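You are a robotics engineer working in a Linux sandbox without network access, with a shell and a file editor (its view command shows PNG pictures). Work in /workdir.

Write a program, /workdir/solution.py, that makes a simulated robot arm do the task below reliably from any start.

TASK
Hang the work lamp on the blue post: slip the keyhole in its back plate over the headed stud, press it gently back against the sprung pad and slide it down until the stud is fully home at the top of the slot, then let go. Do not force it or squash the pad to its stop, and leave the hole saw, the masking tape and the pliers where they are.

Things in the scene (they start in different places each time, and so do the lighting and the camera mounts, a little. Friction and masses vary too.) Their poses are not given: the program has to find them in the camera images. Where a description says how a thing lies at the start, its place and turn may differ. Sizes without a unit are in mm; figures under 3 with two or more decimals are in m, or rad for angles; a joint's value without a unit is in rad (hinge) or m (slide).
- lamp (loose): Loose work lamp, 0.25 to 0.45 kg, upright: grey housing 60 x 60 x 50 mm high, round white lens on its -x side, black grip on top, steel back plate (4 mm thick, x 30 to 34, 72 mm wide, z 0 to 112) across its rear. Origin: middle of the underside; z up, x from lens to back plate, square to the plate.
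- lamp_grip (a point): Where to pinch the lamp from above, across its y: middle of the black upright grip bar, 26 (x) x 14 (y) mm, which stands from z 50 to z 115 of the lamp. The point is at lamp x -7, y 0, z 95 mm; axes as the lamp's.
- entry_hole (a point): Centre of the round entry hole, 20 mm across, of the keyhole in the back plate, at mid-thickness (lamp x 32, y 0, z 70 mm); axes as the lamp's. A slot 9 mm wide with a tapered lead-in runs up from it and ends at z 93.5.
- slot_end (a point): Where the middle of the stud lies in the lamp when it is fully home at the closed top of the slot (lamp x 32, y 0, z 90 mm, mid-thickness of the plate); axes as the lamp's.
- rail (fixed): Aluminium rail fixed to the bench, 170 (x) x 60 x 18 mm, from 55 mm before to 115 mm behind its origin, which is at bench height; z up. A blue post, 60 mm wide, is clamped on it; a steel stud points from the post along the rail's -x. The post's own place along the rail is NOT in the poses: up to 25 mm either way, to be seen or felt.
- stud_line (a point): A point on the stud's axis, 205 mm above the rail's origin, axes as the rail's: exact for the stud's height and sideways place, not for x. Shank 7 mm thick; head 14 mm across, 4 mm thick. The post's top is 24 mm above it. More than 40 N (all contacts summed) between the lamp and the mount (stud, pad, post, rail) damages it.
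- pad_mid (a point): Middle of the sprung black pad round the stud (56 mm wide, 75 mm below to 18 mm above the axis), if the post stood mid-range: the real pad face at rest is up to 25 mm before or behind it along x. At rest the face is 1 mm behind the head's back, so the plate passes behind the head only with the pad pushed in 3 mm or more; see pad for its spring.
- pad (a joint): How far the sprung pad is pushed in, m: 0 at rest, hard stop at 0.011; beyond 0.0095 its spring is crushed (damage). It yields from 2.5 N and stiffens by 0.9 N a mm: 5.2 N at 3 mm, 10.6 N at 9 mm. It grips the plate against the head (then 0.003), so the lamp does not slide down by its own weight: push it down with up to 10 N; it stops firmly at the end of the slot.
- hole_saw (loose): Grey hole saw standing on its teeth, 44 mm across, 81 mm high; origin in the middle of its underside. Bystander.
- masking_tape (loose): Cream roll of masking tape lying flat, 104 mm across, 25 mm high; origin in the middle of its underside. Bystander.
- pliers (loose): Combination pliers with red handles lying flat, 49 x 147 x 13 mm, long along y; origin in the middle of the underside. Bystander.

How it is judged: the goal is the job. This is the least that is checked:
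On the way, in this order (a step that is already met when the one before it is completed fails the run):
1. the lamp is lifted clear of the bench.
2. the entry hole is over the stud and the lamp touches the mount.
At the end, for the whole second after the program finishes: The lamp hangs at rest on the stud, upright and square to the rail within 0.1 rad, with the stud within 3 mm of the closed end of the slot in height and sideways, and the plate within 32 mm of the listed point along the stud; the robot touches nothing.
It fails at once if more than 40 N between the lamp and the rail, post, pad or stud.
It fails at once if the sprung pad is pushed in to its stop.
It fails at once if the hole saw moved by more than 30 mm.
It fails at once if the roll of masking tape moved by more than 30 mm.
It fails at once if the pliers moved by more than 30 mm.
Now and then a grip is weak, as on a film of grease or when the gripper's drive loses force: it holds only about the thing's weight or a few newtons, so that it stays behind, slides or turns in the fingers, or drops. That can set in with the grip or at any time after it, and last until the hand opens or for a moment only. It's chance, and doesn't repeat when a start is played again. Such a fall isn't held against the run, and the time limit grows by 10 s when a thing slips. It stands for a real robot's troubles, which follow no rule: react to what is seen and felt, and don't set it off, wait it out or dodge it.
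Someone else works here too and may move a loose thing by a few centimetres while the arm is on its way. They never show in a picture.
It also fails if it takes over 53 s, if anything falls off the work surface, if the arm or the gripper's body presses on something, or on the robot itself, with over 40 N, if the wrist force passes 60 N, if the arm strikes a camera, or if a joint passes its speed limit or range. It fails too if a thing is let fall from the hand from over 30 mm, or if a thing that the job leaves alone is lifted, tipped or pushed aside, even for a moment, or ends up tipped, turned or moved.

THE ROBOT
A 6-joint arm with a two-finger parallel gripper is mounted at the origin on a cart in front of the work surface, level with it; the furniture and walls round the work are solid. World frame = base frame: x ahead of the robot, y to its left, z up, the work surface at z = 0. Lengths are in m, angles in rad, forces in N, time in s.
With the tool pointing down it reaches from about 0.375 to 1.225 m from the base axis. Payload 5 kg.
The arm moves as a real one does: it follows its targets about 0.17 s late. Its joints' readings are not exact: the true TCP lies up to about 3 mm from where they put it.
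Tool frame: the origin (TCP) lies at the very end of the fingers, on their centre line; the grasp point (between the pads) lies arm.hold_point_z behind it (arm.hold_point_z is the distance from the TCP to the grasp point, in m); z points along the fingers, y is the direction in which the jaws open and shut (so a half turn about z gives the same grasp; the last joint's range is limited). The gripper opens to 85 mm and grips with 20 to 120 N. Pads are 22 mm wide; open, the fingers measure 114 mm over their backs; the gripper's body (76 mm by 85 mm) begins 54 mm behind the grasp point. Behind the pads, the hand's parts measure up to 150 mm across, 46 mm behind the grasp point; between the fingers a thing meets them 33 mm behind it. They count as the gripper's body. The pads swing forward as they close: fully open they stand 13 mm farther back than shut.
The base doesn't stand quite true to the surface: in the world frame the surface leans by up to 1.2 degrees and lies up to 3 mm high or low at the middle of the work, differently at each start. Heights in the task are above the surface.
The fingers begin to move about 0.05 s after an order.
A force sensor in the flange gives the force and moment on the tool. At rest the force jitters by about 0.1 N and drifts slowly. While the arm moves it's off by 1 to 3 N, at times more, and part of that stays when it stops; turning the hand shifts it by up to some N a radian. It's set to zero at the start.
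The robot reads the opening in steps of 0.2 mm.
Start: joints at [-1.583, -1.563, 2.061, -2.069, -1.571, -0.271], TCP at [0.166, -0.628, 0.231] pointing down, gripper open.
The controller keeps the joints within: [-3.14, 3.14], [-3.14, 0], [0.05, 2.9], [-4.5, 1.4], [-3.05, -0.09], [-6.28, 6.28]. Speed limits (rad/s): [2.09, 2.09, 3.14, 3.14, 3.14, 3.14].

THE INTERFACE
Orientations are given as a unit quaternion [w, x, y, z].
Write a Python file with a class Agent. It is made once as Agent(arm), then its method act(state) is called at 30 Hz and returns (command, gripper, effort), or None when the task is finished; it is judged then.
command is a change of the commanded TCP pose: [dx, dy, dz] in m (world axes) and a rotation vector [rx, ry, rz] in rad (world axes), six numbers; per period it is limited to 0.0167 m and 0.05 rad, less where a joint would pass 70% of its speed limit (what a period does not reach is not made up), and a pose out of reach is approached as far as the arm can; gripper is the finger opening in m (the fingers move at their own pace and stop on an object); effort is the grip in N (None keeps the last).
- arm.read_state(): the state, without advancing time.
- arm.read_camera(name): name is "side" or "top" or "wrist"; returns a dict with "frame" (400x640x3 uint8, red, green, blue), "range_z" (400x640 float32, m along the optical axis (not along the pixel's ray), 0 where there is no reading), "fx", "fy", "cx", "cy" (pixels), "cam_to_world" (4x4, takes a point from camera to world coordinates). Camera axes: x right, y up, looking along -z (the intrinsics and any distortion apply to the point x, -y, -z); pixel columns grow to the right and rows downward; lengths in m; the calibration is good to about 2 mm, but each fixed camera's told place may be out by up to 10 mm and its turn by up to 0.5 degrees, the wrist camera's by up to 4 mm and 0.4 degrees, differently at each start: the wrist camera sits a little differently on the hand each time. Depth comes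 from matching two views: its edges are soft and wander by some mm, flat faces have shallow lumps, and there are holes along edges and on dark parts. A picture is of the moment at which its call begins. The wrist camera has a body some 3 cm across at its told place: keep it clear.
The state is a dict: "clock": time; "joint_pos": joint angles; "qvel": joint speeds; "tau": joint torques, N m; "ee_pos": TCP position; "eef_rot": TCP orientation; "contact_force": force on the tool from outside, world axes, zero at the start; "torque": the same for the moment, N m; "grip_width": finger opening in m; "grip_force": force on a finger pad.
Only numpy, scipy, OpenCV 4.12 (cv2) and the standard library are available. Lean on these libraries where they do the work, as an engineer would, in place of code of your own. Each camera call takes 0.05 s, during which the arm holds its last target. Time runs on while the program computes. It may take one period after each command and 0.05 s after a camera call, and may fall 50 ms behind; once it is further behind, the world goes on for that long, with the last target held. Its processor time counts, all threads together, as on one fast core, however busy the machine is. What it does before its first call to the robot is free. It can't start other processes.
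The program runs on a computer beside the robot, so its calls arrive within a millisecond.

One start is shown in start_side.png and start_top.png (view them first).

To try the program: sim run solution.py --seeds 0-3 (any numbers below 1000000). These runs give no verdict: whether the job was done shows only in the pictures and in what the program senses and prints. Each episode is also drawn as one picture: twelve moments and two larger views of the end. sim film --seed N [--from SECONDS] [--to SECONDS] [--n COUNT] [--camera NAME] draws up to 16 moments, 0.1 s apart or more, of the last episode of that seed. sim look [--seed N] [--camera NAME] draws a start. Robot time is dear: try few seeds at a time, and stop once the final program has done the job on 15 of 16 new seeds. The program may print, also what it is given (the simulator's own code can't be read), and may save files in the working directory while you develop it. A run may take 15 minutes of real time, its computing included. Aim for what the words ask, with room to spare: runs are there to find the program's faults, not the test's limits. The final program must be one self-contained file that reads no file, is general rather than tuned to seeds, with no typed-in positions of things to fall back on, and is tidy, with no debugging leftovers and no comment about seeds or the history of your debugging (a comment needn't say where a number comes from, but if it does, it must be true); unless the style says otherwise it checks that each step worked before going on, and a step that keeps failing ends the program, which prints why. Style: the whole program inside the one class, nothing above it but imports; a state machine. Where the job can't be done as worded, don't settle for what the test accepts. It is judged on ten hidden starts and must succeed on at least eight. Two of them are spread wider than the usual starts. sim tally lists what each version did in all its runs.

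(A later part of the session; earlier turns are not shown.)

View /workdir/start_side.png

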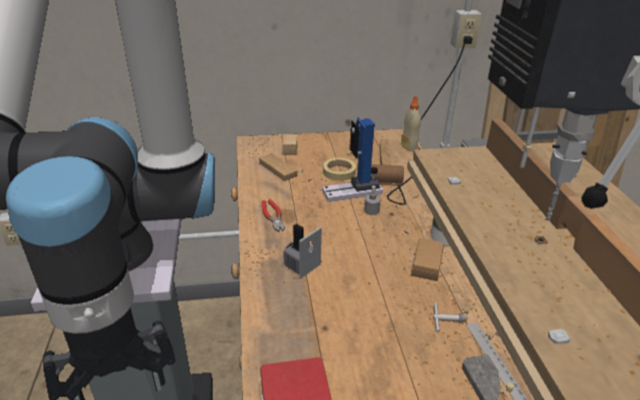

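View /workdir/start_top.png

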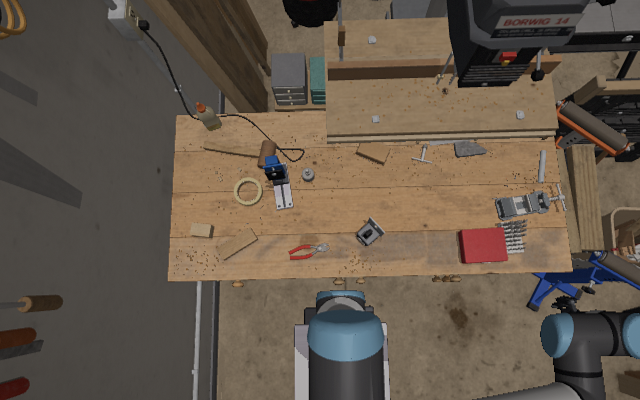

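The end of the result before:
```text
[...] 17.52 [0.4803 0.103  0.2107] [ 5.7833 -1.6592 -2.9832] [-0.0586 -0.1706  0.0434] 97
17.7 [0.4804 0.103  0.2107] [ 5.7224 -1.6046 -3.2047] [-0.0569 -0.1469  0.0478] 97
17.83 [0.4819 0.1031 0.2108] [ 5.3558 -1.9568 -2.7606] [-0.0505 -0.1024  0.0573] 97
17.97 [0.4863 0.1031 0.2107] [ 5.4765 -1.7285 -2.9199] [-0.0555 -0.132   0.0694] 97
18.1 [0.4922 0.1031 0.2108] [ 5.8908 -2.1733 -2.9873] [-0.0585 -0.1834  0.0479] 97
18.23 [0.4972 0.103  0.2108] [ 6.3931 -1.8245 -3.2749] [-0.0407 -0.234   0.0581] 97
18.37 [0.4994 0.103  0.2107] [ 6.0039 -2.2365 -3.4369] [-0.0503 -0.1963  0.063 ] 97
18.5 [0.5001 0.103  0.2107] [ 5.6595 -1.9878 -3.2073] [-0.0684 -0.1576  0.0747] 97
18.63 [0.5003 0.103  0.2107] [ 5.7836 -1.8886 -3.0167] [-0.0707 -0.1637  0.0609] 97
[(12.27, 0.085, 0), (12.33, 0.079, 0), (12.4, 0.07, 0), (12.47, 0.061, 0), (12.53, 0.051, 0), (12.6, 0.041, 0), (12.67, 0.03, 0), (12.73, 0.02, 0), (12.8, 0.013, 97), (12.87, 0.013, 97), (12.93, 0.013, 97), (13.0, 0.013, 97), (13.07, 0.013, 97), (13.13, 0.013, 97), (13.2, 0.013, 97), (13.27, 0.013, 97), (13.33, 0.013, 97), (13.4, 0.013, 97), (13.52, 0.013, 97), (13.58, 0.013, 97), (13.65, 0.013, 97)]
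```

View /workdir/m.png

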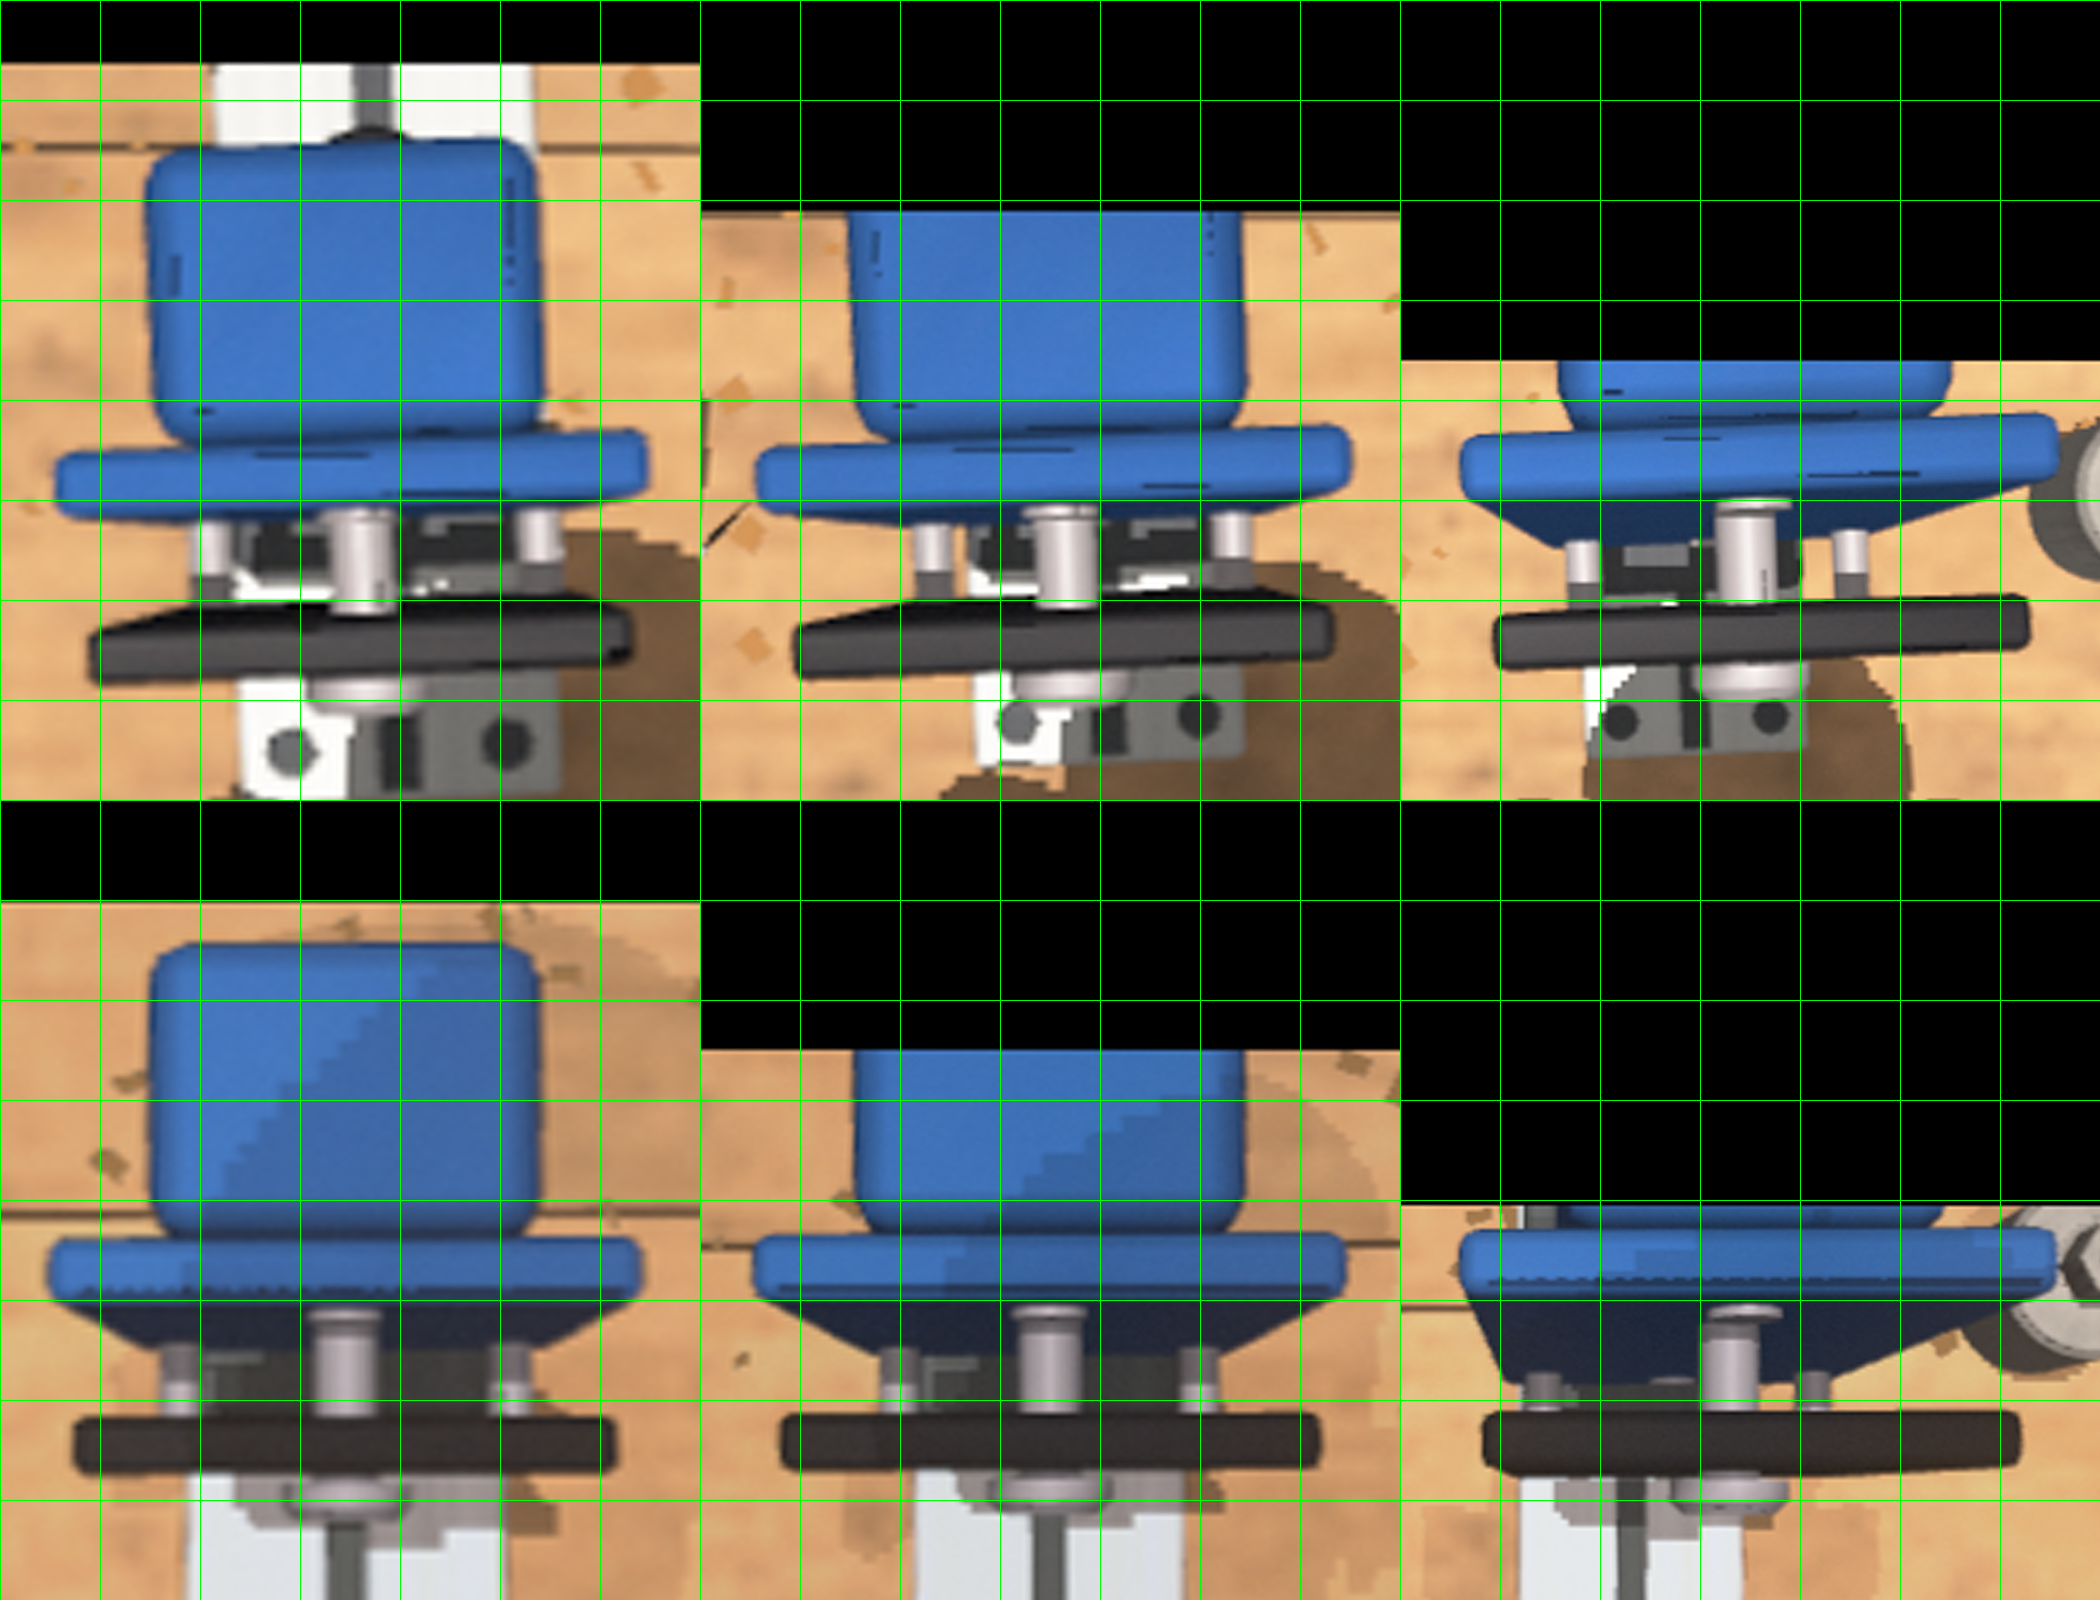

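```bash
cd /workdir; cat > solution.py <<'E'
from collections import Counter

import cv2
import numpy as np
from numpy.linalg import inv, norm
from scipy import ndimage
from scipy.optimize import least_squares
from scipy.spatial import cKDTree
from scipy.spatial.transform import Rotation


class Agent:
    """Hangs the work lamp on the post's stud.

    A state machine: each state is a generator that yields one arm command per
    period and returns the next state (None ends the program).

    Poses are 4x4 matrices. The mount's frame lies on the stud's axis in the
    face of the pad at rest, with the rail's axes.
    """

    # Shapes: boxes (low corner, high corner) and outline edges (end, end).
    LAMP = 1e-3 * np.array([
        [[-30, -30, 0], [30, 30, 50]],      # housing
        [[30, -36, 0], [34, 36, 112]],      # back plate
        [[-20, -7, 50], [6, 7, 115]]])      # grip bar
    LAMP_EDGES = 1e-3 * np.array([
        [[34, -36, 5], [34, -36, 108]], [[34, 36, 5], [34, 36, 108]],
        [[30, -34, 112], [30, 34, 112]], [[34, -32, 0], [34, 32, 0]]])
    POST = 1e-3 * np.array([
        [[17, -30, -80], [24, 30, 24]],     # face plate
        [[24, -20, -150], [54, 20, 24]]])   # column
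    POST_EDGES = 1e-3 * np.array([
        [[19, -30, 22], [22, -30, 22]], [[19, 30, 22], [22, 30, 22]],
        [[24, -28, 22], [24, -22, 22]], [[24, 22, 22], [24, 28, 22]],
        [[29, -20, 20], [49, -20, 20]], [[29, 20, 20], [49, 20, 20]]])
    MOUNT = np.vstack([POST, 1e-3 * np.array([
        [[0, -28, -75], [6, 28, 18]],       # pad
        [[-5, -6, -6], [-1, 6, 6]]])])      # stud head
    MOUNT_EDGES = np.vstack([POST_EDGES, 1e-3 * np.array([
        [[1, -28, 17], [5, -28, 17]], [[1, 28, 17], [5, 28, 17]],
        [[0, -26, 17], [0, -10, 17]], [[0, 10, 17], [0, 26, 17]]])])

    GRIP = np.array([-0.007, 0.0, 0.095])
    HOLE = np.array([0.034, 0.0, 0.070])    # entry hole, in the plate's back face
    SLOT = 0.020                            # from the entry hole to home
    STUD_HEIGHT = 0.205
    POST_HEIGHT = 0.229

    # The hand as spheres (x, y, z, radius) in the tool frame.
    HAND = 1e-3 * np.array([
        [0, -32, -15, 14], [0, 32, -15, 14], [0, -55, -65, 22], [0, 55, -65, 22],
        [0, 0, -110, 45], [0, 0, -160, 45], [0, 0, -230, 60], [0, 0, -310, 70],
        [83, -21, -143, 22]])
    DOWN = np.diag([1.0, -1.0, -1.0, 1.0])  # tool axes in an upright frame

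    PERIOD = 1 / 30
    OPEN = 0.055
    EFFORT = 110.0
    STANDOFF = 0.025                        # plate to pad while lining up
    PRESS = 0.005                           # pad travel while sliding down
    TRAVEL_HEIGHT = 0.29                    # empty hand, clear of the post
    MAX_TRIES = 5

    def __init__(self, arm):
        self.arm = arm
        self.sensed = None
        self.target = None                  # commanded TCP pose
        self.opening = self.OPEN
        self.bench = np.zeros(3)            # z = a x + b y + c
        self.outline = None                 # the bench's edge
        self.things = None                  # points on all but the lamp
        self.mount = None
        self.lamp = None
        self.held = None                    # the lamp in the tool frame
        self.marks = None                   # its pixels and depths when held
        self.tare = np.zeros(3)
        self.tries = Counter()
        self.running = self.survey()

    def act(self, state):
        self.sensed = state
        if self.target is None:
            self.target = self.tool()
        while self.running is not None:
            try:
                return next(self.running), self.opening, self.EFFORT
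            except StopIteration as finished:
                self.enter(finished.value)
        return None

    def enter(self, state):
        self.tries[state] += 1
        if self.tries[state] > self.MAX_TRIES:
            self.say(f"giving up: the step '{state.__name__}' keeps failing")
            state = None
        self.running = state() if state else None

    def say(self, text):
        print(f"{self.sensed['clock']:5.1f} s  {text}")

    # ------------------------------------------------------------ states

    def survey(self):
        """Find the bench, the post and the lamp roughly, from overhead."""
        yield from self.wait(1)
        view = self.look("top")
        self.fit_bench(view)
        points = view["points"]
        height = self.height(points)
        flat = max(self.blobs(abs(height) < 0.008), key=np.sum)
        self.outline = cv2.convexHull(points[flat][:, :2].astype(np.float32))
        self.mount = self.search_mount(view)
        self.lamp = self.search_lamp(view)
        if self.mount is None or self.lamp is None:
            self.say("the overhead camera does not show both the post and the lamp")
            return self.survey
        raised = points[ndimage.binary_opening(height > 0.007, np.ones((2, 2)))]
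        raised = raised[np.unique(np.round(raised / 0.01), axis=0, return_index=True)[1]]
        keep = (self.inside_bench(raised) > 0) & (self.distance(self.LAMP, self.lamp, raised) > 0.02)
        self.things = raised[keep]
        return self.inspect_mount

    def inspect_mount(self):
        """Measure the post from close by and register the overhead view to it."""
        yield from self.travel(self.mount @ self.pose([-0.05, 0, 0.08]) @ self.DOWN)
        view = self.look("wrist")
        mount_before, heights = self.mount, self.height(self.things)
        self.fit_bench(view)
        mount = self.search_mount(view)
        if mount is None:
            self.say("the wrist camera does not show the post")
            return self.inspect_mount
        self.mount = mount
        shift = (mount - mount_before)[:3, 3]
        self.things += shift
        self.things[:, 2] += heights - self.height(self.things)
        self.lamp = self.level(self.lamp[:3, 3] + shift, self.yaw(self.lamp))
        return self.approach

    def approach(self):
        """Hover over the lamp and measure it; it may have been moved."""
        yield from self.travel(self.level(self.lamp[:3, 3], self.yaw(self.lamp), 0.2) @ self.DOWN)
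        view = self.look("wrist")
        self.fit_bench(view)
        lamp = self.search_lamp(view)
        if lamp is None:
            self.say("the lamp is not where it was")
            return self.find_again
        self.lamp = lamp
        return self.grasp

    def grasp(self):
        """Come down over the grip bar, checking on the way, and pinch it."""
        for above in (0.05, 0.0):
            yield from self.move(self.pose([0, 0, above]) @ self.grasp_pose(self.lamp))
            yield from self.settle()
            lamp = self.search_lamp(self.look("wrist"))
            if lamp is None or norm((lamp - self.lamp)[:2, 3]) > 0.005:
                self.say("the lamp was moved")
                self.lamp = self.lamp if lamp is None else lamp
                return self.approach
            self.lamp = lamp
        yield from self.fingers(0.0)
        self.held = inv(self.tool()) @ self.lamp
        if not self.measure_held(self.look("wrist")):
            self.say("the fingers missed the grip bar")
            return self.find_again
        return self.carry

    def carry(self):
        """Lift the lamp and bring it before the stud, watching for a slip."""
        goal = self.hang_pose(-self.STANDOFF - 0.02)
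        rise = self.height(goal[:3, 3]) - self.height(self.target[:3, 3])
        lifted = self.pose([0, 0, rise]) @ self.target
        via = self.route(lifted[:3, 3], goal[:3, 3])
        for pose, bend in ((lifted, None), (goal, via), (self.hang_pose(-self.STANDOFF), None)):
            if not (yield from self.move(pose, via=bend, stop=self.slipping)):
                self.say("the lamp slipped on the way")
                return self.set_down
        return self.align

    def align(self):
        """Line the entry hole up with the stud, both measured in one picture."""
        for _ in range(4):
            yield from self.settle()
            view = self.look("wrist")
            if self.slipped(view) or not self.measure_held(view):
                self.say("the lamp slipped before the stud")
                return self.set_down
            self.fit_bench(view)
            mount = self.refine(view, self.MOUNT, self.MOUNT_EDGES, self.mount, level=True)
            if mount is None:
                continue
            self.mount = mount
            correction = self.hang_pose(-self.STANDOFF) @ inv(self.tool())
            if norm(self.hole()[1:]) < 0.002 and self.angle(correction) < 0.02:
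                return self.press
            yield from self.move(correction @ self.target)
        self.say("the hole does not line up with the stud")
        return self.align

    def press(self):
        """Pass the hole over the head and push the pad in, by sight and feel."""
        sag = self.target @ inv(self.tool())
        yield from self.move(sag @ self.hang_pose(-0.009))
        yield from self.settle()
        self.tare += yield from self.mean_force()
        if self.slipped(self.look("wrist")):
            self.say("the lamp slipped before the stud")
            return self.back_off

        def blocked(step):
            depth = self.hole()[0]
            spring = 2.5 + 900 * max(depth, 0) if depth > -0.002 else 0.0
            return self.force()[0] < -spring - 4 or norm(self.force()[1:]) > 8 or self.slipping(step)

        through = yield from self.move(sag @ self.hang_pose(self.PRESS), speed=0.01, stop=blocked)
        if through:
            yield from self.settle()
            push = -(yield from self.mean_force())[0]
            through = 5.0 < push < 10.5 and self.measure_held(self.look("wrist"))
        if not through or self.hole()[0] < 0.0033:
            self.say("the plate did not get behind the head")
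            return self.back_off
        return self.slide

    def slide(self):
        """Slide down to the firm stop, yielding sideways and keeping the pad in."""
        for _ in range(150):
            force, hole = self.force(), self.hole()
            if force[2] > 9.0 or hole[2] < -self.SLOT - 0.004:
                break
            inward = np.clip(2 * (self.PRESS - hole[0]), -0.002, 0.002 if force[0] > -9 else 0)
            sideways = np.clip(0.001 * (force[1] - np.clip(force[1], -1.5, 1.5)), -0.003, 0.003)
            downward = 0.012 if hole[2] > 0.005 - self.SLOT else 0.003
            yield from self.nudge(self.PERIOD * np.array([inward, sideways, -downward]))
        yield from self.wait(4)
        view = self.look("wrist")
        if not self.measure_held(view):
            self.say("lost the lamp while sliding it down")
            return self.find_again
        if self.hole()[2] < 0.002 - self.SLOT:
            return self.release
        self.say("the lamp stopped short of home")
        return self.regrip if self.hole()[2] < -0.008 else self.back_off

    def release(self):
        """Ease the plate back against the head, let go and withdraw."""
        yield from self.move(self.shifted([0.003 - self.hole()[0], 0, 0]))
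        yield from self.settle()
        self.lamp = self.tool() @ self.held
        yield from self.fingers(self.OPEN)
        return self.verify

    def verify(self):
        """Check that the lamp hangs at home by itself, then withdraw."""
        view = self.look("wrist")
        lamp = self.refine(view, self.LAMP, self.LAMP_EDGES, self.lamp)
        mount = self.refine(view, self.POST, self.POST_EDGES, self.mount, level=True)
        if lamp is None:
            self.say("the lamp did not stay on the stud")
            return self.find_again
        hung = inv(self.mount if mount is None else mount) @ lamp
        error = norm(self.apply(hung, self.HOLE + [0, 0, self.SLOT])[1:])
        if error > 0.0025 or self.angle(hung) > 0.07:
            self.say("the lamp does not hang at home")
            self.held = inv(self.tool()) @ lamp
            return self.regrip
        yield from self.move(self.shifted([0, 0, 0.07]))
        yield from self.settle()
        self.say(f"the lamp hangs {1e3 * error:.1f} mm from home, {self.angle(hung):.3f} rad off square")
        return None

    # --------------------------------------------------- recovery states

    def regrip(self):
        """Take a fresh grip on the lamp while the stud holds it."""
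        self.lamp = self.tool() @ self.held
        yield from self.fingers(0.03)
        yield from self.move(self.grasp_pose(self.lamp))
        yield from self.settle()
        self.tare += yield from self.mean_force()
        yield from self.fingers(0.0)
        self.held = inv(self.tool()) @ self.lamp
        if not self.measure_held(self.look("wrist")):
            self.say("the fingers missed the hanging lamp")
            return self.find_again
        return self.slide

    def back_off(self):
        """Draw the lamp off the stud."""
        yield from self.halt()
        yield from self.move(self.shifted([-self.STANDOFF - self.hole()[0], 0, 0]), speed=0.04)
        return self.align

    def set_down(self):
        """Stand a slipping lamp on the nearest free spot, to grip it afresh."""
        if not self.measure_held(self.look("wrist")):
            return self.find_again
        lamp = self.tool() @ self.held
        spot = self.free_spot(lamp[:3, 3], self.yaw(lamp))
        for above in (max(self.height(lamp[:3, 3]), 0.002), 0.002):
            yield from self.move(self.pose([0, 0, above]) @ spot @ inv(self.held))
            if not self.measure_held(self.look("wrist")):
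                return self.find_again
        yield from self.settle()
        yield from self.fingers(self.OPEN)
        self.lamp = spot
        return self.approach

    def find_again(self):
        """Open, rise and look for a lamp that was left behind, moved or dropped."""
        yield from self.fingers(self.OPEN)
        yield from self.travel(self.level(self.target[:3, 3], self.yaw(self.target), 0.33) @ self.DOWN)
        for camera in ("wrist", "side", "top"):
            lamp = self.search_lamp(self.look(camera))
            if lamp is not None:
                self.lamp = lamp
                return self.approach
        self.say("no camera shows the lamp")
        return self.find_again

    # ---------------------------------------------------------- planning

    def grasp_pose(self, lamp):
        """The tool on the grip bar, with the wrist camera on the plate's side."""
        return lamp @ self.pose(self.GRIP) @ self.DOWN @ self.pose([0, 0, self.arm.hold_point_z])

    def hang_pose(self, depth):
        """The tool pose that puts the entry hole on the stud's axis at x = depth."""
        return self.mount @ self.pose([depth, 0, 0] - self.HOLE) @ inv(self.held)

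    def shifted(self, offset):
        """The commanded pose moved by an offset in the mount's axes."""
        return self.pose(self.mount[:3, :3] @ offset) @ self.target

    def route(self, start, goal):
        """Control point of a short curve round the post and, if it can be, the rest."""
        heights = self.height(self.things)
        vias = (start + goal) / 2 + self.grid(0.2, 0.025)
        paths = np.stack([self.curve(start, vias, goal, s) for s in np.linspace(0, 1, 15)], 1)
        cost = norm(np.diff(paths, axis=1), axis=2).sum(1)
        cost += 20 * np.maximum(0.4 - norm(paths[..., :2], axis=2), 0).mean(1)
        for taller_than, berth, weight in ((0.0, 0.06, 3), (0.035, 0.09, 15), (0.12, 0.085, 200)):
            gap = cKDTree(self.things[heights > taller_than, :2]).query(paths[..., :2])[0]
            cost += weight * np.maximum(berth - gap, 0).mean(1)
        return vias[cost.argmin()]

    def clearance(self, tool):
        """Least gap between the hand and the things, taken as solid down to the bench."""
        offset = self.apply(tool, self.HAND[:, :3])[:, None] - self.things
        offset[..., 2] = np.maximum(offset[..., 2], 0)
        return (norm(offset, axis=2) - self.HAND[:, 3:]).min()

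    def free_spot(self, near, yaw):
        """The nearest pose on the bench with room for the lamp and the hand."""
        spots = near + self.grid(0.24, 0.015)
        room = cKDTree(self.things[:, :2]).query(spots[:, :2])[0]
        spots = spots[(room > 0.06) & (self.inside_bench(spots) > 0.05) & (norm(spots[:, :2], axis=1) > 0.4)]
        for spot in spots[norm(spots - near, axis=1).argsort()]:
            if self.clearance(self.grasp_pose(self.level(spot, yaw))) > 0.015:
                return self.level(spot, yaw)
        return self.level(self.lamp[:3, 3], yaw)

    # ------------------------------------------------------------ motion

    def command(self, pose):
        turn = Rotation.from_matrix(pose[:3, :3] @ self.target[:3, :3].T).as_rotvec()
        shift = (pose - self.target)[:3, 3]
        self.target = pose
        yield np.r_[shift, turn]

    def nudge(self, offset):
        yield from self.command(self.shifted(offset))

    def wait(self, periods):
        for _ in range(periods):
            yield np.zeros(6)

    def halt(self):
        """Take back the part of the command that the lagging arm has not yet followed."""
        lead = (self.target - self.tool())[:3, 3]
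        steps = int(norm(lead) / 0.012) + 1
        for _ in range(steps):
            yield from self.command(self.pose(-lead / steps) @ self.target)

    def settle(self):
        """Wait until the arm stands still; drop any part of the command it fell short of."""
        yield from self.wait(4)
        for _ in range(20):
            if abs(self.sensed["qvel"]).max() < 0.006:
                break
            yield from self.wait(1)
        missed = inv(self.tool()) @ self.target
        if norm(missed[:3, 3]) > 0.003 or self.angle(missed) > 0.01:
            self.target = self.tool()

    def move(self, goal, speed=0.3, via=None, stop=None):
        """Move smoothly to a pose; return False as soon as stop(step) is true."""
        start = self.target
        a, b = start[:3, 3], goal[:3, 3]
        via = (a + b) / 2 if via is None else via
        spin = (self.yaw(goal @ inv(start)) + np.pi) % (2 * np.pi) - np.pi
        if abs(self.sensed["joint_pos"][5] - spin) > 4.5:
            spin -= 2 * np.pi * np.sign(spin) * (abs(spin) > 1.0)
        spun = self.pose(turn=[0, 0, spin]) @ start
        tilt = Rotation.from_matrix(spun[:3, :3].T @ goal[:3, :3]).as_rotvec()
        cruise = max((norm(via - a) + norm(b - via)) / speed, np.hypot(spin, norm(tilt)) / 1.3)
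        ramp = np.clip(np.sqrt(norm(b - a) + 0.2 * abs(spin)), 0.1, 0.45)
        rate = np.convolve(np.ones(int(max(cruise, ramp) / self.PERIOD) + 1), np.ones(int(ramp / self.PERIOD)))
        for step, s in enumerate(np.cumsum(rate) / rate.sum()):
            if stop and stop(step):
                return False
            pose = self.pose(turn=[0, 0, s * spin]) @ start @ self.pose(turn=s * tilt)
            pose[:3, 3] = self.curve(a, via, b, s)
            yield from self.command(pose)
        return True

    def travel(self, goal):
        """Take the empty hand up, across above whatever is in the way, and down."""
        a, b = self.target[:3, 3].copy(), goal[:3, 3].copy()
        gap = cKDTree(np.linspace(a, b, 20)[:, :2]).query(self.things[:, :2])[0]
        top = max(b[2], self.things[gap < 0.08, 2].max(initial=0) + 0.04)
        if norm(a[:2] - b[:2]) < 0.5 and a[2] < top - 0.02:
            yield from self.move(self.pose([0, 0, top - a[2]]) @ self.target)
        via = (a + b) / 2
        via *= (norm(a[:2]) + norm(b[:2])) / 2 / norm(via[:2])
        via[2] = top
        yield from self.move(self.pose([0, 0, top - b[2]]) @ goal, speed=0.35, via=via)
        if top > b[2]:
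            yield from self.move(goal)
        yield from self.settle()

    def fingers(self, opening):
        """Open or close, and wait until the fingers have stopped."""
        self.opening = opening
        yield from self.wait(2)
        for _ in range(15):
            width = self.sensed["grip_width"]
            yield from self.wait(3)
            if abs(self.sensed["grip_width"] - width) < 0.0005:
                break

    # ----------------------------------------------------------- sensing

    def tool(self):
        turn = Rotation.from_quat(np.roll(self.sensed["eef_rot"], -1))
        return self.pose(self.sensed["ee_pos"], turn.as_rotvec())

    def hole(self):
        """The held lamp's entry hole in the mount's frame."""
        return self.apply(inv(self.mount) @ self.tool() @ self.held, self.HOLE)

    def force(self):
        """The force on the tool since it was last tared, in the mount's axes."""
        return self.sensed["contact_force"] @ self.mount[:3, :3] - self.tare

    def mean_force(self):
        samples = []
        for _ in range(5):
            yield from self.wait(1)
            samples.append(self.force())
        return np.mean(samples, axis=0)

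    def gripping(self):
        return self.sensed["grip_width"] > 0.008

    def slipping(self, step):
        return not self.gripping() or (step % 6 == 5 and self.slipped(self.arm.read_camera("wrist")))

    def slipped(self, view):
        """Whether the lamp has moved in the wrist picture since it was last measured."""
        pixels, depths = self.marks
        return np.mean(abs(view["range_z"][pixels] - depths) > 0.003) > 0.25

    def measure_held(self, view):
        """Update the lamp's pose in the hand; False if it is not there."""
        if not self.gripping():
            return False
        tool = view["tool"]
        lamp = self.refine(view, self.LAMP, self.LAMP_EDGES, tool @ self.held)
        if lamp is None:
            return False
        self.held = inv(tool) @ lamp
        rows, columns = np.nonzero(self.distance(self.LAMP, lamp, view["points"][::4, ::4]) < 0.001)
        pixels = (4 * rows, 4 * columns)
        self.marks = (pixels, view["range_z"][pixels])
        return True

    # ------------------------------------------------------------ vision

    def look(self, camera):
        """A picture with its world points; NaN where depth is missing or on the hand."""
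        self.sensed = self.arm.read_state()
        view = dict(self.arm.read_camera(camera), tool=self.tool())
        depth = cv2.medianBlur(view["range_z"], 3)
        depth[depth <= 0] = np.nan
        rows, columns = np.indices(depth.shape, dtype=np.float32, sparse=True)
        local = np.dstack([(columns - view["cx"]) / view["fx"] * depth,
                           (view["cy"] - rows) / view["fy"] * depth, -depth])
        x, y, z = cv2.split(cv2.transform(local, (inv(view["tool"]) @ view["cam_to_world"])[:3]))
        view["points"] = cv2.transform(local, view["cam_to_world"][:3])
        view["points"][(abs(x) < np.where(z > -0.04, 0.017, 0.045)) & (abs(y) < 0.085) & (z < 0.005)] = np.nan
        return view

    def fit_bench(self, view):
        points = view["points"][::5, ::5].reshape(-1, 3).astype(float)
        points = points[norm(points[:, :2], axis=1) > 0.375]
        for band in (0.035, 0.015, 0.007, 0.004, 0.003):
            near = points[abs(self.height(points)) < band]
            if len(near) > 500:
                self.bench = np.linalg.lstsq(np.c_[near[:, :2], np.ones(len(near))], near[:, 2], rcond=None)[0]

    def search_mount(self, view):
        """Find the blue top of the post and fit the mount round it."""
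        hue, saturation, _ = cv2.split(cv2.cvtColor(view["frame"], cv2.COLOR_RGB2HSV))
        points = view["points"]
        height = self.height(points)
        blue = (hue > 98) & (hue < 122) & (saturation > 80) & (abs(height - self.POST_HEIGHT) < 0.02)
        for blob in sorted(self.blobs(blue, 30), key=np.sum, reverse=True):
            top = points[blob].mean(0)
            if self.inside_bench([top])[0] < 0:
                continue
            near = self.thin(points[(norm(points[..., :2] - top[:2], axis=2) < 0.065) & (height > 0.2)], 300)
            starts = [self.level(top, yaw, self.STUD_HEIGHT) @ self.pose([-0.035, 0, 0])
                      for yaw in np.arange(4) * np.pi / 2]
            mount, share = self.best_fit(view, self.MOUNT, starts, near)
            if share > 0.7:
                return mount
        return None

    def search_lamp(self, view):
        """Fit the lamp to every raised patch of about its size and keep the best."""
        points = view["points"]
        height = self.height(points)
        best, best_share = None, 0.7
        for blob in self.blobs((height > 0.03) & (height < 0.15), 150):
            patch = self.thin(points[blob], 250)
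            size = cv2.minAreaRect(patch[:, :2].astype(np.float32))[1]
            middle = patch.mean(0)
            if not (0.05 < max(size) < 0.15 and 0.09 < self.height(patch).max() < 0.13
                    and self.inside_bench([middle])[0] > 0):
                continue
            starts = [self.level(middle, yaw) @ self.pose([-0.01, 0, 0]) for yaw in np.arange(6) * np.pi / 3]
            lamp, share = self.best_fit(view, self.LAMP, starts, patch)
            if share > best_share:
                best, best_share = lamp, share
        return best

    def best_fit(self, view, boxes, starts, points):
        """Slide and turn a shape on the bench from several starts; the best, and its inlier share."""
        fits = [self.fit(view, boxes, start, points, [0, 1, 5], 0.004) for start in starts]
        pose, gaps = min(fits, key=lambda fit: np.minimum(fit[1], 0.01).mean())
        return pose, np.mean(gaps < 0.005)

    def refine(self, view, boxes, edges, pose, level=False):
        """Fit a shape near a known pose to depth, then to depth and outline; None if absent."""
        free = [0, 1, 2, 5] if level else [0, 1, 2, 3, 4, 5]
        if level:
            pose = self.level(pose[:3, 3], self.yaw(pose), self.height(pose[:3, 3]))
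        points = view["points"][::3, ::3].reshape(-1, 3)
        points = points[norm(points - pose[:3, 3], axis=1) < 0.14]
        for reach, scale, outlined in ((0.008, 0.002, False), (0.003, 0.0007, True)):
            near = points[self.distance(boxes, pose, points) < reach]
            if len(near) < 150:
                return None
            outline = self.find_outline(view, edges, pose) if outlined else None
            pose, gaps = self.fit(view, boxes, pose, self.thin(near, 500), free, scale, outline)
        return pose if np.mean(gaps < 0.0015) > 0.7 else None

    def find_outline(self, view, edges, pose):
        """Points on a shape's edges, and the planes through the camera in which they are seen."""
        along = np.linspace(0, 1, 12)[:, None, None]
        samples = (edges[:, 0] + along * (edges[:, 1] - edges[:, 0])).reshape(-1, 3)
        ahead = samples + 0.01 * np.tile(edges[:, 1] - edges[:, 0], (len(along), 1))
        focal, centre = np.array([view["fx"], -view["fy"]]), np.array([view["cx"], view["cy"]])
        local = self.apply(inv(view["cam_to_world"]) @ pose, np.stack([samples, ahead]))
        pixel, pixel_ahead = centre - focal * local[..., :2] / local[..., 2:]
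        tangent = (pixel_ahead - pixel) / norm(pixel_ahead - pixel, axis=1, keepdims=True)
        across = tangent[:, ::-1] * [1, -1]
        offsets = np.linspace(-6, 6, 61)
        scan = (pixel[:, None] + offsets[:, None] * across[:, None]).astype(np.float32)
        colour = cv2.remap(view["frame"], scan, None, cv2.INTER_LINEAR).astype(float)
        contrast = norm(ndimage.gaussian_filter1d(colour, 4, axis=1, order=1, mode="nearest"), axis=2)
        found = pixel + offsets[contrast.argmax(1), None] * across
        depth = cv2.remap(view["range_z"], scan, None, cv2.INTER_NEAREST)[:, [0, -1]]
        unhidden = depth.max(1) > 0.003 - local[0, :, 2]
        in_frame = ((scan > 0) & (scan < np.array(view["range_z"].shape[::-1]) - 1)).all((1, 2))
        keep = unhidden & in_frame & (contrast.max(1) > 1.5)
        rays = [np.c_[(p - centre) / focal, -np.ones(len(p))] for p in (found, found + tangent)]
        normals = np.cross(*rays) @ view["cam_to_world"][:3, :3].T
        return samples[keep], (normals / norm(normals, axis=1, keepdims=True))[keep]

    def fit(self, view, boxes, start, points, free, scale, outline=None):
        """Robust least squares on the free axes (x, y, z, then turns) of the bench's frame."""
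        eye = view["cam_to_world"][:3, 3]
        faces = self.facing(boxes, self.apply(inv(start), eye))
        middle = points.mean(0)
        pivot = self.level(middle, 0.0, self.height(middle))
        rest = inv(pivot) @ start

        def placed(values):
            twist = np.zeros(6)
            twist[free] = values
            return pivot @ self.pose(0.01 * twist[:3], 0.3 * twist[3:]) @ rest

        def residuals(values):
            pose = placed(values)
            gaps = self.distance(faces, pose, points)
            if outline is not None:
                samples, normals = outline
                gaps = np.r_[gaps, 2 * ((self.apply(pose, samples) - eye) * normals).sum(1)]
            return gaps / scale

        result = least_squares(residuals, np.zeros(len(free)), loss="soft_l1", ftol=1e-3, max_nfev=20)
        return placed(result.x), scale * result.fun[:len(points)]

    # ---------------------------------------------------------- geometry

    def height(self, points):
        return points[..., 2] - points[..., :2] @ self.bench[:2] - self.bench[2]

    def level(self, point, yaw, height=0.0):
        """A frame square to the bench, at a point's x and y and a height above the bench."""
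        a, b, c = self.bench
        origin = [point[0], point[1], a * point[0] + b * point[1] + c + height]
        return self.pose(origin, [b, -a, 0]) @ self.pose(turn=[0, 0, yaw])

    def inside_bench(self, points):
        return np.array([cv2.pointPolygonTest(self.outline, (float(p[0]), float(p[1])), True) for p in points])

    def distance(self, boxes, pose, points):
        """Each point's distance from the nearest box of a placed shape."""
        local = self.apply(inv(pose), points)[..., None, :]
        outside = np.maximum(np.maximum(boxes[:, 0] - local, local - boxes[:, 1]), 0)
        return np.sqrt(np.einsum("...i,...i", outside, outside).min(-1))

    @staticmethod
    def facing(boxes, eye):
        """The faces turned towards the eye, as flat boxes."""
        faces = []
        for box in boxes:
            for side, axis in np.argwhere([eye < box[0], eye > box[1]]):
                faces.append(box.copy())
                faces[-1][:, axis] = box[side, axis]
        return np.array(faces)

    @staticmethod
    def blobs(mask, least=150):
        labels = ndimage.label(mask)[0]
        return [labels == i for i in np.flatnonzero(np.bincount(labels.ravel()) >= least) if i]

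    @staticmethod
    def thin(points, count):
        return points[np.linspace(0, len(points) - 1, min(count, len(points))).astype(int)].astype(float)

    @staticmethod
    def grid(reach, step):
        x, y = np.mgrid[-reach:reach + step / 2:step, -reach:reach + step / 2:step].reshape(2, -1)
        return np.c_[x, y, np.zeros_like(x)]

    @staticmethod
    def curve(start, via, end, s):
        return (1 - s) ** 2 * start + 2 * s * (1 - s) * via + s ** 2 * end

    @staticmethod
    def pose(place=(0, 0, 0), turn=(0, 0, 0)):
        pose = np.eye(4)
        pose[:3, :3] = cv2.Rodrigues(np.array(turn, float))[0]
        pose[:3, 3] = place
        return pose

    @staticmethod
    def apply(pose, points):
        return points @ pose[:3, :3].T + pose[:3, 3]

    @staticmethod
    def yaw(pose):
        return np.arctan2(pose[1, 0], pose[0, 0])

    @staticmethod
    def angle(pose):
        return Rotation.from_matrix(pose[:3, :3]).magnitude()
E
cat > devtail.py <<'E'

import pickle, time, os
np.set_printoptions(precision=2,suppress=True,linewidth=170)
Base=Agent
class Agent(Base):
    def __init__(s,arm):
        s.views=[];s.log=[];s.name='survey';super().__init__(arm)
    def look(s,c):
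        v=super().look(c);s.views.append(dict({k:x for k,x in v.items() if k!='points'},name=s.name,cam=c,t=s.sensed['clock'],sensed=s.sensed,
          mem={k:(None if getattr(s,k) is None else getattr(s,k).copy()) for k in('bench','outline','things','mount','lamp','held')}));return v
    def enter(s,st):
        s.name=st.__name__ if st else 'END';x=''
        if s.held is not None:
            h=inv(s.grasp_pose(np.eye(4)));d=inv(s.pose(s.GRIP))@inv(h)@s.held@s.pose(s.GRIP)
            x=f"hole {1e3*s.hole()} F {s.force()} inhand {1e3*d[:3,3]} {np.degrees(Rotation.from_matrix(d[:3,:3]).as_rotvec())} g {s.sensed['grip_force']:.0f}"
        if s.name=='grasp':x=f"lamp {s.lamp[:3,3]} yaw {s.yaw(s.lamp):.2f} clear {s.clearance(s.grasp_pose(s.lamp)):.3f}"
        s.say('> '+s.name+' '+x);super().enter(st)
    def hook(s,r): return r
    def act(s,st):
        try: r=super().act(st)
        except Exception:
            import traceback;print(traceback.format_exc());r=None
        s.log.append(dict(st,name=s.name,hole=None if s.held is None else s.hole(),F=None if s.mount is None else s.force()))
        if r is not None and (norm(r[0][:3])>.0167 or norm(r[0][3:])>.05): print('OVER',s.name,r[0]*100)
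        if r is None or (st['clock']>52 and len(s.log)%90==0):
            f='d/r%d.pkl'%(int(s.views[0]['frame'].sum())%100000);print(f);pickle.dump((s.views,s.log),open(f,'wb'))
        return r if r is None else s.hook(r)
E
cat solution.py devtail.py > dev.py; time sim run dev.py --seeds 0-1
```

```text
seed 0: ran (35.13 s, 0.34 s of it while the program computed)
  peaks (forces smoothed over 0.04 s; joint_speed as a share of its limit): {'wrist_N': 4.17, 'joint_speed': 0.38}
  printed:
      0.0 s  > inspect_mount 
      3.4 s  > approach 
      7.0 s  > grasp lamp [ 0.52 -0.06  0.  ] yaw -3.02 clear 0.047
      9.6 s  > carry hole [ -95.84 -111.1  -134.62] F [ 11.09 -10.55   2.57] inhand [ 0.56 -1.41 -0.29] [ 0.17 -0.17  0.23] g 107
     10.1 s  the lamp slipped on the way
     10.1 s  > set_down hole [ -96.31 -110.7  -111.08] F [ 11.38 -10.68  -4.26] inhand [ 0.56 -1.41 -0.29] [ 0.17 -0.17  0.23] g 51
     11.8 s  > approach hole [ -94.34 -110.5  -132.58] F [ 10.8  -10.87  -0.06] inhand [ 0.44 -1.32 -0.63] [0.11 1.08 0.11] g 0
     13.1 s  > grasp lamp [ 0.52 -0.06  0.  ] yaw -3.02 clear 0.042
     15.6 s  > carry hole [ -91.84 -108.79 -134.64] F [ 10.77 -11.13   3.04] inhand [ 0.63 -1.42 -0.27] [ 0.16 -0.17  0.12] g 107
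     20.1 s  > align hole [-34.12  -0.29  -0.19] F [-8.24 -6.19 -2.62] inhand [ 0.63 -1.42 -0.27] [ 0.16 -0.17  0.12] g 107
     21.1 s  > press hole [-24.75   0.32  -0.05] F [-9.25 -5.76 -2.62] inhand [ 0.64 -1.49 -0.28] [ 0.22 -0.02  0.11] g 107
     22.6 s  the plate did not get behind the head
     22.6 s  > back_off hole [-5.25 -0.02  0.03] F [-0.06 -0.28  0.19] inhand [ 0.64 -1.49 -0.28] [ 0.22 -0.02  0.11] g 107
     23.3 s  > align hole [-21.4   -0.03  -0.21] F [0.54 0.08 0.16] inhand [ 0.64 -1.49 -0.28] [ 0.22 -0.02  0.11] g 107
     23.6 s  > press hole [-25.8   -0.03  -0.27] F [ 0.43 -0.27  0.24] inhand [ 0.58 -1.44 -0.29] [ 0.18 -0.03  0.11] g 107
     25.2 s  the plate did not get behind the head
     25.2 s  > back_off hole [-5.46  0.03 -0.05] F [-0.31 -0.09 -0.15] inhand [ 0.58 -1.44 -0.29] [ 0.18 -0.03  0.11] g 107
     25.9 s  > align hole [-21.45   0.02  -0.27] F [ 0.05  0.35 -0.1 ] inhand [ 0.58 -1.44 -0.29] [ 0.18 -0.03  0.11] g 107
     26.2 s  > press hole [-25.56   0.04  -0.21] F [ 0.16  0.07 -0.16] inhand [ 0.6  -1.48 -0.26] [ 0.22 -0.03  0.06] g 107
     27.7 s  the plate did not get behind the head
     27.7 s  > back_off hole [-5.55  0.01 -0.02] F [-0.22  0.17 -0.02] inhand [ 0.6  -1.48 -0.26] [ 0.22 -0.03  0.06] g 107
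     28.4 s  > align hole [-21.47  -0.02  -0.25] F [ 0.16 -0.13  0.1 ] inhand [ 0.6  -1.48 -0.26] [ 0.22 -0.03  0.06] g 107
     28.7 s  > press hole [-25.64  -0.06  -0.28] F [0.52 0.18 0.12] inhand [ 0.62 -1.53 -0.3 ] [0.16 0.01 0.14] g 107
     30.3 s  the plate did not get behind the head
     30.3 s  > back_off hole [-5.5  -0.02  0.  ] F [0.22 0.02 0.38] inhand [ 0.62 -1.53 -0.3 ] [0.16 0.01 0.14] g 107
     31.0 s  > align hole [-21.44  -0.02  -0.24] F [ 0.51 -0.12  0.48] inhand [ 0.62 -1.53 -0.3 ] [0.16 0.01 0.14] g 107
     31.3 s  > press hole [-25.6   -0.06  -0.2 ] F [ 0.72  0.04 -0.12] inhand [ 0.62 -1.56 -0.34] [ 0.21 -0.02  0.12] g 107
     33.1 s  the plate did not get behind the head
     33.1 s  > back_off hole [-3.45  0.   -0.04] F [-0.05  0.03  0.25] inhand [ 0.62 -1.56 -0.34] [ 0.21 -0.02  0.12] g 107
     33.8 s  > align hole [-21.3   -0.    -0.26] F [ 0.93 -0.12  0.48] inhand [ 0.62 -1.56 -0.34] [ 0.21 -0.02  0.12] g 107
     33.8 s  giving up: the step 'align' keeps failing
    d/r12671.pkl
seed 1: ran (26.08 s, 0.23 s of it while the program computed)
  peaks (forces smoothed over 0.04 s; joint_speed as a share of its limit): {'wrist_N': 5.44, 'joint_speed': 0.32}
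  printed:
      0.0 s  > inspect_mount 
      4.0 s  > approach 
      6.3 s  > grasp lamp [ 0.6 -0.1  0. ] yaw 0.44 clear 0.063
      8.7 s  > carry hole [ -31.05 -285.95 -134.73] F [ 3.24 10.    2.48] inhand [ 0.55  2.44 -0.23] [-0.02 -0.1  -0.28] g 108
     11.9 s  > align hole [-34.12  -0.59  -0.21] F [ 3.32  9.48 -2.8 ] inhand [ 0.55  2.44 -0.23] [-0.02 -0.1  -0.28] g 107
     12.2 s  > press hole [-25.58  -0.76  -0.13] F [ 3.74  9.1  -3.04] inhand [ 0.55  2.51 -0.14] [-0.08  0.01 -0.29] g 107
     13.8 s  the plate did not get behind the head
     13.8 s  > back_off hole [-5.01  0.01  0.01] F [ 0.23  0.05 -0.39] inhand [ 0.55  2.51 -0.14] [-0.08  0.01 -0.29] g 107
     14.5 s  > align hole [-21.37   0.06  -0.26] F [ 0.23  0.32 -0.26] inhand [ 0.55  2.51 -0.14] [-0.08  0.01 -0.29] g 107
     14.8 s  > press hole [-25.57   0.22  -0.24] F [0.61 0.16 0.03] inhand [ 0.54  2.45 -0.16] [-0.02 -0.05 -0.32] g 107
     16.4 s  the plate did not get behind the head
     16.4 s  > back_off hole [-5.46  0.01 -0.01] F [-0.32  0.01  0.15] inhand [ 0.54  2.45 -0.16] [-0.02 -0.05 -0.32] g 107
     17.1 s  > align hole [-21.49   0.06  -0.28] F [ 0.27 -0.03 -0.02] inhand [ 0.54  2.45 -0.16] [-0.02 -0.05 -0.32] g 107
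     17.4 s  > press hole [-25.69   0.03  -0.28] F [ 0.67  0.54 -0.16] inhand [ 0.58  2.37 -0.13] [-0.03 -0.01 -0.24] g 107
     18.9 s  the plate did not get behind the head
     18.9 s  > back_off hole [-5.42 -0.03 -0.  ] F [-0.12 -0.47 -0.1 ] inhand [ 0.58  2.37 -0.13] [-0.03 -0.01 -0.24] g 107
     19.6 s  > align hole [-21.45   0.03  -0.24] F [ 0.16 -0.17 -0.24] inhand [ 0.58  2.37 -0.13] [-0.03 -0.01 -0.24] g 107
     19.9 s  > press hole [-25.66   0.15  -0.3 ] F [ 0.41 -0.3  -0.13] inhand [ 0.57  2.57 -0.18] [-0.18 -0.03 -0.26] g 107
     21.5 s  the plate did not get behind the head
     21.5 s  > back_off hole [-5.45 -0.01 -0.05] F [-0.18  0.18 -0.03] inhand [ 0.57  2.57 -0.18] [-0.18 -0.03 -0.26] g 107
     22.2 s  > align hole [-21.5    0.06  -0.31] F [0.43 0.6  0.05] inhand [ 0.57  2.57 -0.18] [-0.18 -0.03 -0.26] g 107
     22.5 s  > press hole [-25.72  -0.11  -0.35] F [0.77 0.26 0.09] inhand [ 0.54  2.34 -0.16] [ 0.04 -0.05 -0.3 ] g 107
     24.0 s  the plate did not get behind the head
     24.0 s  > back_off hole [-5.52  0.02  0.03] F [ 0.1   0.08 -0.45] inhand [ 0.54  2.34 -0.16] [ 0.04 -0.05 -0.3 ] g 107
     24.7 s  > align hole [-21.46   0.07  -0.23] F [ 0.81  0.   -0.28] inhand [ 0.54  2.34 -0.16] [ 0.04 -0.05 -0.3 ] g 107
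     24.7 s  giving up: the step 'align' keeps failing
    d/r39862.pkl
seed 0 drawn, picture: /workdir/pics/film_20_0.png
seed 1 drawn, picture: /workdir/pics/film_20_1.png
2 run

real	1m11.212s
user	0m0.025s
sys	0m0.004s
```

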